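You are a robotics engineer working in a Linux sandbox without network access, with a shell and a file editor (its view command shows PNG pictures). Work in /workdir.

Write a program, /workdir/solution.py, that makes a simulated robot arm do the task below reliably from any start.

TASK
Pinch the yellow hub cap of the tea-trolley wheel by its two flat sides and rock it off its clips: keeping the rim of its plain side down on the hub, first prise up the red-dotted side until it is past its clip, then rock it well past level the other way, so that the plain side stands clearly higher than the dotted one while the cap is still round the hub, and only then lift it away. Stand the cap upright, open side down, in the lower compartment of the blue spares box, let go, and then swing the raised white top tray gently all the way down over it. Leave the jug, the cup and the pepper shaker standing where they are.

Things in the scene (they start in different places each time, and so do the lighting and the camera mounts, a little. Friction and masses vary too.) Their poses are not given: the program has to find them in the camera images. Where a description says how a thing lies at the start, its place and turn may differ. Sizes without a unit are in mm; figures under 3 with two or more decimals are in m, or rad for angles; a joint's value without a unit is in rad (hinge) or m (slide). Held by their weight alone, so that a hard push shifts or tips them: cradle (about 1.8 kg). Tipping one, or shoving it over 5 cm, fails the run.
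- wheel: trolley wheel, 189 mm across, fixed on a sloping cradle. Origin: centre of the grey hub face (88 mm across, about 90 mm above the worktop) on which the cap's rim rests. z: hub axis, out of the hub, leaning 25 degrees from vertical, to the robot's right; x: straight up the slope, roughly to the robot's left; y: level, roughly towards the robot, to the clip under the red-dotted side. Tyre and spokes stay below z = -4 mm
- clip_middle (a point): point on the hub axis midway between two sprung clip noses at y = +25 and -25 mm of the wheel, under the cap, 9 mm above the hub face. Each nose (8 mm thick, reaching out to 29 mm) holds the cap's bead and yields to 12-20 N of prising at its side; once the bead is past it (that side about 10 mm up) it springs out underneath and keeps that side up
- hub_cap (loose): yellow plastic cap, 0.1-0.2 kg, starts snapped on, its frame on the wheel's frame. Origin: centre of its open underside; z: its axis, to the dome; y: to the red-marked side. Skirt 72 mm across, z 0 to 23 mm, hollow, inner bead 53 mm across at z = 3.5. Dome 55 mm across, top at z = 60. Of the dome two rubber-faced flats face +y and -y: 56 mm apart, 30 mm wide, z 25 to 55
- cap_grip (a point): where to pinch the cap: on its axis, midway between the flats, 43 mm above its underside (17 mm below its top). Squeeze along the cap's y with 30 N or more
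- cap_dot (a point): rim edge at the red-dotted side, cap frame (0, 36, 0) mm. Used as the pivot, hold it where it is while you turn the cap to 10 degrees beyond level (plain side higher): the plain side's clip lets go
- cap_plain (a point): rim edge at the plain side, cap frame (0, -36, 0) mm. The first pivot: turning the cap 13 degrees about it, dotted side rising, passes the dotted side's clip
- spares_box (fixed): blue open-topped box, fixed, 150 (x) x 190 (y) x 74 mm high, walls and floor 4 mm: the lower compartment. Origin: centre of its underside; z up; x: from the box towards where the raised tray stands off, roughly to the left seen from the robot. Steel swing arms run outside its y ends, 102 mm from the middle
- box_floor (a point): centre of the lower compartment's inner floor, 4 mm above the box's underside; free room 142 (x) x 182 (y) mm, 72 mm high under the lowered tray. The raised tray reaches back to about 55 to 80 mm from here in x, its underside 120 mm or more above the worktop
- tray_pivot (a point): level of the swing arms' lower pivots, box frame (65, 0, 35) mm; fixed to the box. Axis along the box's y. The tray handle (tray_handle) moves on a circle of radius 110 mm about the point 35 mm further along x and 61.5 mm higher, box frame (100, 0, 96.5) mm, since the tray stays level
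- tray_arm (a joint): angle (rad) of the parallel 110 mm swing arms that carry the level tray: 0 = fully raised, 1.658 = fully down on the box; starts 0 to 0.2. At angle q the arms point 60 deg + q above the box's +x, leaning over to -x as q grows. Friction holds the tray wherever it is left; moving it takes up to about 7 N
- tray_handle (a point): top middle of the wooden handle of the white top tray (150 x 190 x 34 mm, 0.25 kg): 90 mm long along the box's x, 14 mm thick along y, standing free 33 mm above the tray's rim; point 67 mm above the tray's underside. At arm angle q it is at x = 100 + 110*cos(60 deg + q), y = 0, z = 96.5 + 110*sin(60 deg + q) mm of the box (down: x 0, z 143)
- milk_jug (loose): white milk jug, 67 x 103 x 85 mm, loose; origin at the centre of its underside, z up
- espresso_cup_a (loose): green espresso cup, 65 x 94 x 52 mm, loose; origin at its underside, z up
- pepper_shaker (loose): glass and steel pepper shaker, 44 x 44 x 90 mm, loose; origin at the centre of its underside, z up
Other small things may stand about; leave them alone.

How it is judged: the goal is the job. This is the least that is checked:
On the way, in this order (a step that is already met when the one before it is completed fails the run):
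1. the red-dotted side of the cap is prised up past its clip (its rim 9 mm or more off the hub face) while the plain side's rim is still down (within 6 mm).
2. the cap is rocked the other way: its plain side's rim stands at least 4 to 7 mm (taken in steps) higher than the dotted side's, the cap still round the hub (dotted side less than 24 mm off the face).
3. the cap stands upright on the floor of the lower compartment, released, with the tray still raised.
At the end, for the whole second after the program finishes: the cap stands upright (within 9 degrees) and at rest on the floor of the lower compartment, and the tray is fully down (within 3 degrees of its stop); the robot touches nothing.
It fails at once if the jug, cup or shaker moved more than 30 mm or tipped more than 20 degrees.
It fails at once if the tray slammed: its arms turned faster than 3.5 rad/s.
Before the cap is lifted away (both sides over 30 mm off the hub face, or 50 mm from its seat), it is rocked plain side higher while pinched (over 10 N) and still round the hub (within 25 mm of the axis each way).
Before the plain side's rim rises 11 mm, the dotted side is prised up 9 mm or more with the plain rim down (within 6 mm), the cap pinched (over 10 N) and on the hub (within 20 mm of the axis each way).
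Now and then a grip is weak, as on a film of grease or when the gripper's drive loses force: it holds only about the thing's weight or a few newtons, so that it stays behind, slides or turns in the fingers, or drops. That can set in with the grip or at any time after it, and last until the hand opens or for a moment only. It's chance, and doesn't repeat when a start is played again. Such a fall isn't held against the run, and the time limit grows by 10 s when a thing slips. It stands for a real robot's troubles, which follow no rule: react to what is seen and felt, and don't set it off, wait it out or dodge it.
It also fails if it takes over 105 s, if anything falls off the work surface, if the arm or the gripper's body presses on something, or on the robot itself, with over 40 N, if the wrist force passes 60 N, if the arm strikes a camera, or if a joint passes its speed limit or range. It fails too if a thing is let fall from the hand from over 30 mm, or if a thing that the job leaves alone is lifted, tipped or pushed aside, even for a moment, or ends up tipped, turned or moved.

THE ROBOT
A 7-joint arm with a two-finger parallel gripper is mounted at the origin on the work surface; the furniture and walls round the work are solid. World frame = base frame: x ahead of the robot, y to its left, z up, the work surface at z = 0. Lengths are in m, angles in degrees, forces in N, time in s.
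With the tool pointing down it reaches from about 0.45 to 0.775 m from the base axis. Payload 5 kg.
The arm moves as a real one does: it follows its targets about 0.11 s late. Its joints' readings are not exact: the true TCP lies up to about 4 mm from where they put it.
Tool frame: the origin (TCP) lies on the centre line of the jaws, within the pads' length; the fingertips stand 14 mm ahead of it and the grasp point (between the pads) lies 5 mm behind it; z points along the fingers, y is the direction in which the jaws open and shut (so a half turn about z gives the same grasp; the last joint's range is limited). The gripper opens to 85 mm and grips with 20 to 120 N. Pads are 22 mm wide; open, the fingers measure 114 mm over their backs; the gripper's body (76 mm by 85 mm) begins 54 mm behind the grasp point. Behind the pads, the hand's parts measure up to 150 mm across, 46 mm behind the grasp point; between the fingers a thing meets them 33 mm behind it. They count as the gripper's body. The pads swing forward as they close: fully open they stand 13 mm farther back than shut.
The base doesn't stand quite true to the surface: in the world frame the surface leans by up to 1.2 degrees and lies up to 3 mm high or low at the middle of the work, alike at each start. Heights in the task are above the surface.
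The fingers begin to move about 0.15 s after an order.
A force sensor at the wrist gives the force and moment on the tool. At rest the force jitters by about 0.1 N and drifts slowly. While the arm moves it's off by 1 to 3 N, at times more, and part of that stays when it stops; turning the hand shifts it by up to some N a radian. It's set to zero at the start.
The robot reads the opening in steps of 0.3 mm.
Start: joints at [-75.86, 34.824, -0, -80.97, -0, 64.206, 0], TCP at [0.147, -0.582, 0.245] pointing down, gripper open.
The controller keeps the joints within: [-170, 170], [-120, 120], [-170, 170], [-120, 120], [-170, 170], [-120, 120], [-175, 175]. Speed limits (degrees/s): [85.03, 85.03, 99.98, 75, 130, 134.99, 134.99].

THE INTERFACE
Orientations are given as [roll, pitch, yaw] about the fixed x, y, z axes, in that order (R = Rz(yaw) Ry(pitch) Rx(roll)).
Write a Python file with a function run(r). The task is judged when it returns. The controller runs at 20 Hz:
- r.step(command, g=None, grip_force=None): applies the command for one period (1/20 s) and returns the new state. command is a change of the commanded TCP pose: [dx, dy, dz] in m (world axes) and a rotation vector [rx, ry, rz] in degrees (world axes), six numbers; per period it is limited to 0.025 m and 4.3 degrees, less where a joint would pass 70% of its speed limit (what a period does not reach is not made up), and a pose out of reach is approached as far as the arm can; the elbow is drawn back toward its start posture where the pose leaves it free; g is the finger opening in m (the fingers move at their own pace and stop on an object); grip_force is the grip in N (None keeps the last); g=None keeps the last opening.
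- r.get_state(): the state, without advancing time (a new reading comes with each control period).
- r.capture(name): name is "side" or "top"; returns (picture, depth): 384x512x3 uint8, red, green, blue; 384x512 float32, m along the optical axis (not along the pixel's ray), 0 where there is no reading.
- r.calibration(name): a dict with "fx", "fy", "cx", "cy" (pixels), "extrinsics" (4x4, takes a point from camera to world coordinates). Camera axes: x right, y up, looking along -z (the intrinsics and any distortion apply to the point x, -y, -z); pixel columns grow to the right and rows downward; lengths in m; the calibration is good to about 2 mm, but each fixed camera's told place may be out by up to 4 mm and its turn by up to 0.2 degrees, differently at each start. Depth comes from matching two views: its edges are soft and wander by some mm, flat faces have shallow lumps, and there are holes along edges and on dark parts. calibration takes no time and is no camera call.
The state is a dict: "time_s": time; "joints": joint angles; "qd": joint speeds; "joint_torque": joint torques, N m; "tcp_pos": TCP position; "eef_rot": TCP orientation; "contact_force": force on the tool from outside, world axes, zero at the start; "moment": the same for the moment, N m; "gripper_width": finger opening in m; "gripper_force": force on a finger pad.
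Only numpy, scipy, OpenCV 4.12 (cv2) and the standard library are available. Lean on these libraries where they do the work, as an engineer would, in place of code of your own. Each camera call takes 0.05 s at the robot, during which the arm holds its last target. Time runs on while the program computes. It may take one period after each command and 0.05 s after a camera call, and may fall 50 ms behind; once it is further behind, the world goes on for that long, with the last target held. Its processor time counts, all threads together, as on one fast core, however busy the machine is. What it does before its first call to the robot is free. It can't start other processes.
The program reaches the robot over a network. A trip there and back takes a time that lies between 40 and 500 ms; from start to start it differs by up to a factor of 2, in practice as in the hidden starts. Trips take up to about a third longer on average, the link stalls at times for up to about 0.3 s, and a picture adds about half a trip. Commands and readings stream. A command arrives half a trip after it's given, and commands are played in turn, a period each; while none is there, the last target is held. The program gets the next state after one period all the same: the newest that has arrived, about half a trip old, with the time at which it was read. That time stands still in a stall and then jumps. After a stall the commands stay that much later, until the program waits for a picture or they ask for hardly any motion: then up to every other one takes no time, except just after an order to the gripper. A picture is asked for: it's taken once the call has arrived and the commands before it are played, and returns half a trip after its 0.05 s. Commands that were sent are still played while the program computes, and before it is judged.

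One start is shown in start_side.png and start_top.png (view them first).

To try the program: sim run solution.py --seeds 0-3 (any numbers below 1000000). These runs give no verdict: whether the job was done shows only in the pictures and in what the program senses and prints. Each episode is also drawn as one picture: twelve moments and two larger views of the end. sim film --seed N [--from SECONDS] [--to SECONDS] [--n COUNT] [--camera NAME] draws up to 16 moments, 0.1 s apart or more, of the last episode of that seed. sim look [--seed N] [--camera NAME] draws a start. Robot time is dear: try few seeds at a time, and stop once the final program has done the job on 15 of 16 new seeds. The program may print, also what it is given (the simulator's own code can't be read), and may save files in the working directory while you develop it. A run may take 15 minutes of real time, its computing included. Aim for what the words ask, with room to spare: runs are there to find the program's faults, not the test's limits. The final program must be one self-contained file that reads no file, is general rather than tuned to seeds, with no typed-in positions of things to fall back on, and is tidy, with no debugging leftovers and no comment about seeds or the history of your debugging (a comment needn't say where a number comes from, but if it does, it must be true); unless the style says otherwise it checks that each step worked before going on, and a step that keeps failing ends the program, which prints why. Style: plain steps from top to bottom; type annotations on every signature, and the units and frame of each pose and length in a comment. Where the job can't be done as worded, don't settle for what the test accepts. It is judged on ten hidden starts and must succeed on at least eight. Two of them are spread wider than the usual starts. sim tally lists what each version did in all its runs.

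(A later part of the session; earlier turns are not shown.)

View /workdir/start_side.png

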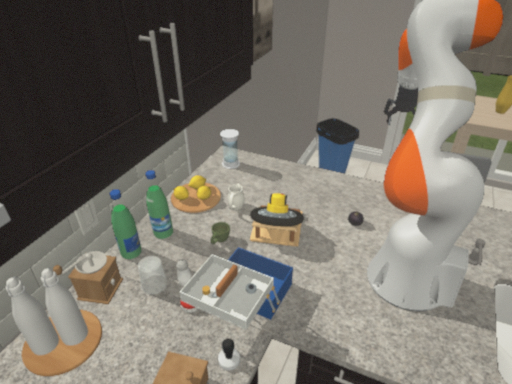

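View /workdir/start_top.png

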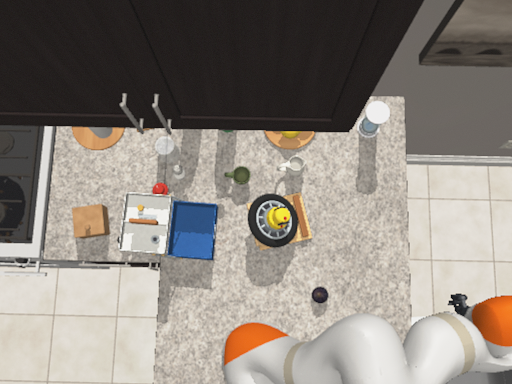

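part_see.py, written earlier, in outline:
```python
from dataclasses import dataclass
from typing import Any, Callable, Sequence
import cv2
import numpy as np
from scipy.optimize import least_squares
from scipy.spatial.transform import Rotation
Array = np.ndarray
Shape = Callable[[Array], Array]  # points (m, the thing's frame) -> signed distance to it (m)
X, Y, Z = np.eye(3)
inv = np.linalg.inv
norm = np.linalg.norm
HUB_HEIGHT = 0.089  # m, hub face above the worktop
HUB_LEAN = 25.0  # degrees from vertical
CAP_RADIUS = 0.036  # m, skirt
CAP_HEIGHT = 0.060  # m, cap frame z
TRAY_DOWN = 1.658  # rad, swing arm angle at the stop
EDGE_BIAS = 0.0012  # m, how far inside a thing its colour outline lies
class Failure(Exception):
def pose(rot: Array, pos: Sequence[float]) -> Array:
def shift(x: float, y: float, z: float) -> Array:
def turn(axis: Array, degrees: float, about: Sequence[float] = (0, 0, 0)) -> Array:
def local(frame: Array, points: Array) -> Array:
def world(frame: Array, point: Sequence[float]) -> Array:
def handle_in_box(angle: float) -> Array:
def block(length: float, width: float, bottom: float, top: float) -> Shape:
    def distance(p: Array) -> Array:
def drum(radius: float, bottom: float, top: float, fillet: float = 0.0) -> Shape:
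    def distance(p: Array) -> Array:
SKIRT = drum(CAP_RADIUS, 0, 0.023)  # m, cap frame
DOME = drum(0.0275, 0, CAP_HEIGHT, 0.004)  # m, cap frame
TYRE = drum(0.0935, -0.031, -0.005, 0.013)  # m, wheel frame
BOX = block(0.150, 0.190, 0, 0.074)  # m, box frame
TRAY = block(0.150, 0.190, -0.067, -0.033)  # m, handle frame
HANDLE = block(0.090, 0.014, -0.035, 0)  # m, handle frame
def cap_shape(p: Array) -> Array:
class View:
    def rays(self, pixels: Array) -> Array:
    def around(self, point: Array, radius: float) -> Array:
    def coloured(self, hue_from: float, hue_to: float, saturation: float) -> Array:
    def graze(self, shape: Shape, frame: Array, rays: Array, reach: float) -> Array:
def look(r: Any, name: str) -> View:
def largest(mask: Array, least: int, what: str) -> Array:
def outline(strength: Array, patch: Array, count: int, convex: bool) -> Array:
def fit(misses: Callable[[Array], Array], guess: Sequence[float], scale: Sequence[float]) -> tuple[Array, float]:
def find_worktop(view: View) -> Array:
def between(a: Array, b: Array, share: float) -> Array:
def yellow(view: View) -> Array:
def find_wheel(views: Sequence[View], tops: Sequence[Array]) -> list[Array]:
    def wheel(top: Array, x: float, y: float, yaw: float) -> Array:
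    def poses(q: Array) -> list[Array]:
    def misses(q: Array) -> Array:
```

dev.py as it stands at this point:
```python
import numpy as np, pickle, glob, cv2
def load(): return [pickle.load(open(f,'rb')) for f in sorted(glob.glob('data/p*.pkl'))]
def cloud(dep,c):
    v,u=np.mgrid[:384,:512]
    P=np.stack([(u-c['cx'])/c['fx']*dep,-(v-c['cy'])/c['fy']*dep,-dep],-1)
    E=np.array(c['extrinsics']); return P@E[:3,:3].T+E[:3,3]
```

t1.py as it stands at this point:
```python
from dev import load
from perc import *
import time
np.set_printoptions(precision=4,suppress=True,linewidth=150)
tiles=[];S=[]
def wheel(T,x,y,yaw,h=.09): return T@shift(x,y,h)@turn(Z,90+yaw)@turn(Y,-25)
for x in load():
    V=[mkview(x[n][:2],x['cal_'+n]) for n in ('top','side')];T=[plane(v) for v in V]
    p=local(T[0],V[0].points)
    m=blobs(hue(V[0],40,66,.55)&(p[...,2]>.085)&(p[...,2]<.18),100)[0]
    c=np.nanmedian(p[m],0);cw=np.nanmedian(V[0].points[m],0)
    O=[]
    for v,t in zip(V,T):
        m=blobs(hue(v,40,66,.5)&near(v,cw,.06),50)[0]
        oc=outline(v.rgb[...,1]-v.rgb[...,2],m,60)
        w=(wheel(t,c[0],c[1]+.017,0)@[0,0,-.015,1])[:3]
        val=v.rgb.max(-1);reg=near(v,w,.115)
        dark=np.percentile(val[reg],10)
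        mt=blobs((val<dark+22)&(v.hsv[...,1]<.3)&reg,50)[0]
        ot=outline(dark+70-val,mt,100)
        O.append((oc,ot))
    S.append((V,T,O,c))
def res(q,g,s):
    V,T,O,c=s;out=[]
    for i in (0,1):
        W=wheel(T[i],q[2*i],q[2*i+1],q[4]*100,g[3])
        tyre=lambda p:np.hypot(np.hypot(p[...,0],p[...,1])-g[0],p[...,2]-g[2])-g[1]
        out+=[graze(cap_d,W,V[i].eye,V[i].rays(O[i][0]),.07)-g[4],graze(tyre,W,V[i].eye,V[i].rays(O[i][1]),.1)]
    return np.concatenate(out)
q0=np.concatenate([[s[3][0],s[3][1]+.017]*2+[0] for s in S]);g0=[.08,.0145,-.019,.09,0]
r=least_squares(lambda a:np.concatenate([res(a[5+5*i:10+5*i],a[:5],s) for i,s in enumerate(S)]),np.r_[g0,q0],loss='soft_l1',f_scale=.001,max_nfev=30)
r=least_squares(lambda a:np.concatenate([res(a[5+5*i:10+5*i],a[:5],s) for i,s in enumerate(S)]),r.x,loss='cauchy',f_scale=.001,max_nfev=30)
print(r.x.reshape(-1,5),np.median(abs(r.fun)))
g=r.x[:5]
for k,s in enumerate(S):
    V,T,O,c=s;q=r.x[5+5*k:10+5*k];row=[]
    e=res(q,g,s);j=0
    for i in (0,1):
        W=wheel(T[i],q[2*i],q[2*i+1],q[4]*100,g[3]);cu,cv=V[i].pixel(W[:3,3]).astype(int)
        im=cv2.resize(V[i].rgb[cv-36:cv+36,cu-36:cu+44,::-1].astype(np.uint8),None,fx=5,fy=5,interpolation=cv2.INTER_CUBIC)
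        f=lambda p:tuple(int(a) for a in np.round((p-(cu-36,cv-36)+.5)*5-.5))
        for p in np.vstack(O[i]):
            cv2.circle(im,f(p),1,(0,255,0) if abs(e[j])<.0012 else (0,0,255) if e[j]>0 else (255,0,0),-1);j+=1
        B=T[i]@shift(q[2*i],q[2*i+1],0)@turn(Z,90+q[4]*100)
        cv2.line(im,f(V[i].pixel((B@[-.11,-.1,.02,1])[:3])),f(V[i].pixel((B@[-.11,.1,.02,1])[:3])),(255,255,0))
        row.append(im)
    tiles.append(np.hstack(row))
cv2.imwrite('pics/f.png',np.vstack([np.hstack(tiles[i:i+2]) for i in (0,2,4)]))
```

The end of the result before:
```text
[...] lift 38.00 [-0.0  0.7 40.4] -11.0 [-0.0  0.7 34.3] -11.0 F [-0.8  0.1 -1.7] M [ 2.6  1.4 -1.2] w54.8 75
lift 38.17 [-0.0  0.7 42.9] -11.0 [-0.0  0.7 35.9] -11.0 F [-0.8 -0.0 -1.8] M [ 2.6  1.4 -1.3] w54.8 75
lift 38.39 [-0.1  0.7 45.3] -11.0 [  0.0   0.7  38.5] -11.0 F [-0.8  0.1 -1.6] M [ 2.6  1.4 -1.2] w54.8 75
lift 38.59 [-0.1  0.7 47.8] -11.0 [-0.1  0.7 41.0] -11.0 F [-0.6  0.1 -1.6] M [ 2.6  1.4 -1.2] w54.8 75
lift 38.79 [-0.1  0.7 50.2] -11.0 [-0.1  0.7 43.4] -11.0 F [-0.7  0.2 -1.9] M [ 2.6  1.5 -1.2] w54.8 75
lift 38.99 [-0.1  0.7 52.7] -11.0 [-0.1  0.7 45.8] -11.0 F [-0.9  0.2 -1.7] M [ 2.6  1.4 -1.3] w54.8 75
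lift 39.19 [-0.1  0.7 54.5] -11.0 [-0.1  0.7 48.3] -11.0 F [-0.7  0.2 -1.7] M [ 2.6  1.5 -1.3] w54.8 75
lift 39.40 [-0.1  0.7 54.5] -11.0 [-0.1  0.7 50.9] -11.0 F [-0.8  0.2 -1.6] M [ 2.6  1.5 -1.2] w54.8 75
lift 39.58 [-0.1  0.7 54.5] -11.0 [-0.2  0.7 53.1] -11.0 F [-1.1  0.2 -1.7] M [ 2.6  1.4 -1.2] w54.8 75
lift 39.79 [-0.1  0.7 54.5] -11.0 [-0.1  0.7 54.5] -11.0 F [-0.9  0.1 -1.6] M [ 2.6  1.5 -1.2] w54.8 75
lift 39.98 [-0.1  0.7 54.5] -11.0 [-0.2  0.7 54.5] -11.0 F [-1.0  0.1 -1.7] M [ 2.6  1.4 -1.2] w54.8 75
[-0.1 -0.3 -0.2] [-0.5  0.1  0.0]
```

```bash
cd /workdir; cat > caps.py <<'E'
import pickle,sys,glob,numpy as np,os
from part_see import *
f=sys.argv[1] if len(sys.argv)>1 and sys.argv[1]!='-' else max(glob.glob('data/e*.pkl'),key=os.path.getmtime)
d=pickle.load(open(f,'rb'));W=d['W'];o=[]
for k,n,(im,dep) in d['C']:
    c=d['cal'][n];p=local(np.array(c['extrinsics']),W[:3,3]);u=int(c['cx']-c['fx']*p[0]/p[2]);v=int(c['cy']+c['fy']*p[1]/p[2])
    o.append(cv2.resize(im[v-55:v+25,u-40:u+40,::-1],None,fx=5,fy=5,interpolation=cv2.INTER_CUBIC))
o+=[0*o[0]]*(-len(o)%4)
cv2.imwrite('pics/c.png',np.vstack([np.hstack(o[i:i+4]) for i in range(0,len(o),4)]))
E
python3 caps.py
```

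View /workdir/pics/c.png

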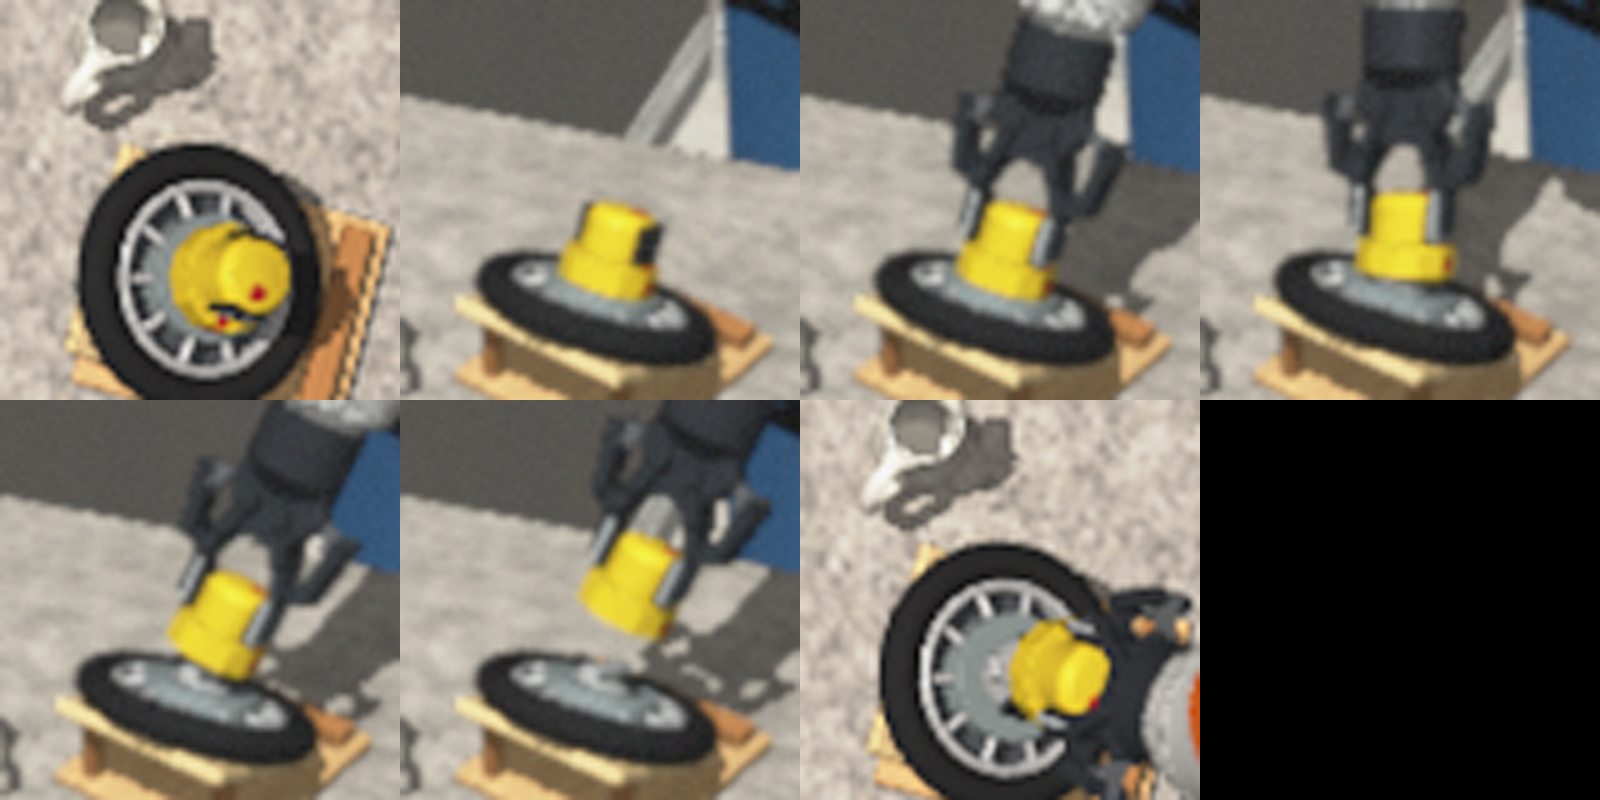

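```bash
cd /workdir; cat >> part_see.py <<'E'

def fit_cap(views: Sequence[View], guess: Array) -> tuple[Array, float]:
    """World pose of the cap near a guess (its spin is kept), and the median misfit (m) of its outline."""
    seen = []
    for view in views:
        area = yellow(view) & view.around(world(guess, (0, 0, 0.03)), 0.075)
        try:
            patch = largest(area, 60, "cap")
        except Failure:
            continue
        points = view.points[cv2.erode(patch.astype(np.uint8), None) > 0][::4]
        seen.append((view, view.rays(outline(view.rgb[..., 1] - view.rgb[..., 2], patch, 90, True)),
                     points[np.isfinite(points[:, 0])]))
    if not seen:
        return guess, np.inf

    def moved(q: Array) -> Array:
        return guess @ shift(*q[:3]) @ turn(X, q[3], (0, 0, 0.03)) @ turn(Y, q[4], (0, 0, 0.03))

    def edge_misses(q: Array) -> Array:
        return np.concatenate([view.graze(cap_shape, moved(q), rays, 0.07) + EDGE_BIAS for view, rays, _ in seen])

    def misses(q: Array) -> Array:
        depth = [0.15 * cap_shape(local(moved(q), points)) for _, _, points in seen]
        return np.concatenate([edge_misses(q), *depth])

    q, _ = fit(misses, np.zeros(5), [0.001] * 3 + [2, 2])
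    return moved(q), float(np.mean(np.minimum(np.abs(edge_misses(q)), 0.005)))
E
cat > t4.py <<'E'
from dev import load
import part_see
from part_see import *
import pickle,glob,time
np.set_printoptions(precision=1,suppress=True,linewidth=150)
d=pickle.load(open(sorted(glob.glob('data/e*.pkl'))[0],'rb'))
class R:
    def __init__(s,c,cal):s.c=c;s.cal=cal
    def capture(s,n):return s.c
    def calibration(s,n):return s.cal
W=d['W'];Vs=[]
for k,n,c in d['C']:
    cal=dict(d['cal'][n]);cal['extrinsics']=W@inv(d['Ws'][n=='side'])@cal['extrinsics'];Vs.append(look(R(c,cal),n))
C1=turn(X,14,(0,-.036,0));C2=C1@turn(X,-25,(0,.036,0));I=np.eye(4);C3=shift(0,0,.03)@C2
for idx,g,tr in (([0,1],I,I),([0],I,I),([1],I,I),([2],I,I),([2],C1,I),([3],C1,C1),([3],I,C1),([4],C2,C2),([4],I,C2),([5],C3,C3),([6],C3,C3),([5,6],C3,C3),([5,6],C2,C3)):
    t=time.process_time();P,m=fit_cap([Vs[i] for i in idx],W@g);P=inv(W)@P
    print(idx,P[:3,3]*1e3,Rotation.from_matrix(P[:3,:3]).as_rotvec(degrees=True),'plain,dot',np.array([world(P,(0,s*.036,0))[2] for s in(-1,1)])*1e3,np.array([world(tr,(0,s*.036,0))[2] for s in(-1,1)])*1e3,'%.2f %.2f'%(m*1e3,time.process_time()-t))
# box overlays
tiles=[]
for x in load():
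    V=[look(R(x[n][0],x['cal_'+n]),n) for n in('top','side')];T=[find_worktop(v) for v in V];B,q=find_box(V,T);row=[]
    for v,b in zip(V,B):
        px=lambda p:(lambda l:v.centre-v.focal*l[:2]/l[2])(local(v.eye,p))
        cu,cv=px(world(b,(.06,0,.08))).astype(int)
        im=cv2.resize(v.rgb[cv-50:cv+50,cu-60:cu+60,::-1].astype(np.uint8),None,fx=4,fy=4,interpolation=cv2.INTER_CUBIC)
        f=lambda p:tuple(int(a) for a in np.round((p-(cu-60,cv-50)+.5)*4-.5))
        H=b@handle_in_box(q)
        for F,a,c,z in((b,.075,.095,.074),(H,.075,.095,-.033),(H,.045,.007,0)):
            cv2.polylines(im,[np.array([f(px(world(F,(i*a,j*c,z)))) for i,j in((1,1),(1,-1),(-1,-1),(-1,1))])],True,(0,0,255))
        blue = v.coloured(200, 232, 0.25) & v.around(world(b, (0, 0, 0.035)), 0.15)
        for p in outline(v.rgb[..., 2] - v.rgb[..., 0] + 10, largest(blue, 100, "blue box"), 100, False):cv2.circle(im,f(p),1,(0,255,0),-1)
        row.append(im)
    tiles.append(np.hstack(row))
cv2.imwrite('pics/f.png',np.vstack([np.hstack(tiles[i:i+2]) for i in (0,2,4)]))
E
OMP_NUM_THREADS=1 OPENBLAS_NUM_THREADS=1 python3 t4.py
```

View /workdir/pics/f.png

```text
[0, 1] [ 1.8 -0.  -0.7] [-0.7 -1.9  0. ] plain,dot [-0.2 -1.1] [0. 0.] 0.75 0.07
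[0] [-1.5 -0.6 -3.8] [-1.1  1.7 -0. ] plain,dot [-3.1 -4.5] [0. 0.] 0.47 0.03
[1] [-5.9 -4.5 -2.5] [-1.4 -2.4  0. ] plain,dot [-1.7 -3.4] [0. 0.] 0.65 0.03
[2] [-6.4 -6.9 -2.8] [-1.3 -2.3  0. ] plain,dot [-2.  -3.6] [0. 0.] 0.66 0.04
[2] [-6.4 -6.9 -2.8] [-1.3 -2.3  0. ] plain,dot [-2.  -3.6] [0. 0.] 0.66 0.04
[3] [-6.1 -6.9  6.1] [11.   0.7  0.1] plain,dot [-0.8 12.9] [ 0.  17.4] 0.71 0.03
[3] [-6.1 -6.9  6.1] [11.1  0.8  0.1] plain,dot [-0.9 13. ] [ 0.  17.4] 0.71 0.03
[4] [-7.5 -7.9 20.9] [-13.3  -0.9   0.1] plain,dot [29.2 12.6] [31.2 17.4] 0.65 0.03
[4] [-7.6 -7.8 21. ] [-13.1  -0.6   0.1] plain,dot [29.1 12.9] [31.2 17.4] 0.64 0.03
[5] [-6.2 -6.9 51.1] [-11.7  -2.5   0.3] plain,dot [58.4 43.9] [61.2 47.4] 0.61 0.03
[6] [-6.4 -1.2 49.7] [-8.5 27.9 -2.1] plain,dot [55.1 44.3] [61.2 47.4] 2.30 0.04
[5, 6] [ 0.9 -2.  52.4] [-10.4  -2.3   0.2] plain,dot [58.9 45.9] [61.2 47.4] 1.65 0.05
[5, 6] [-4.2 -1.5 52.1] [-7.  19.6 -1.2] plain,dot [56.5 47.6] [61.2 47.4] 2.33 0.07
```

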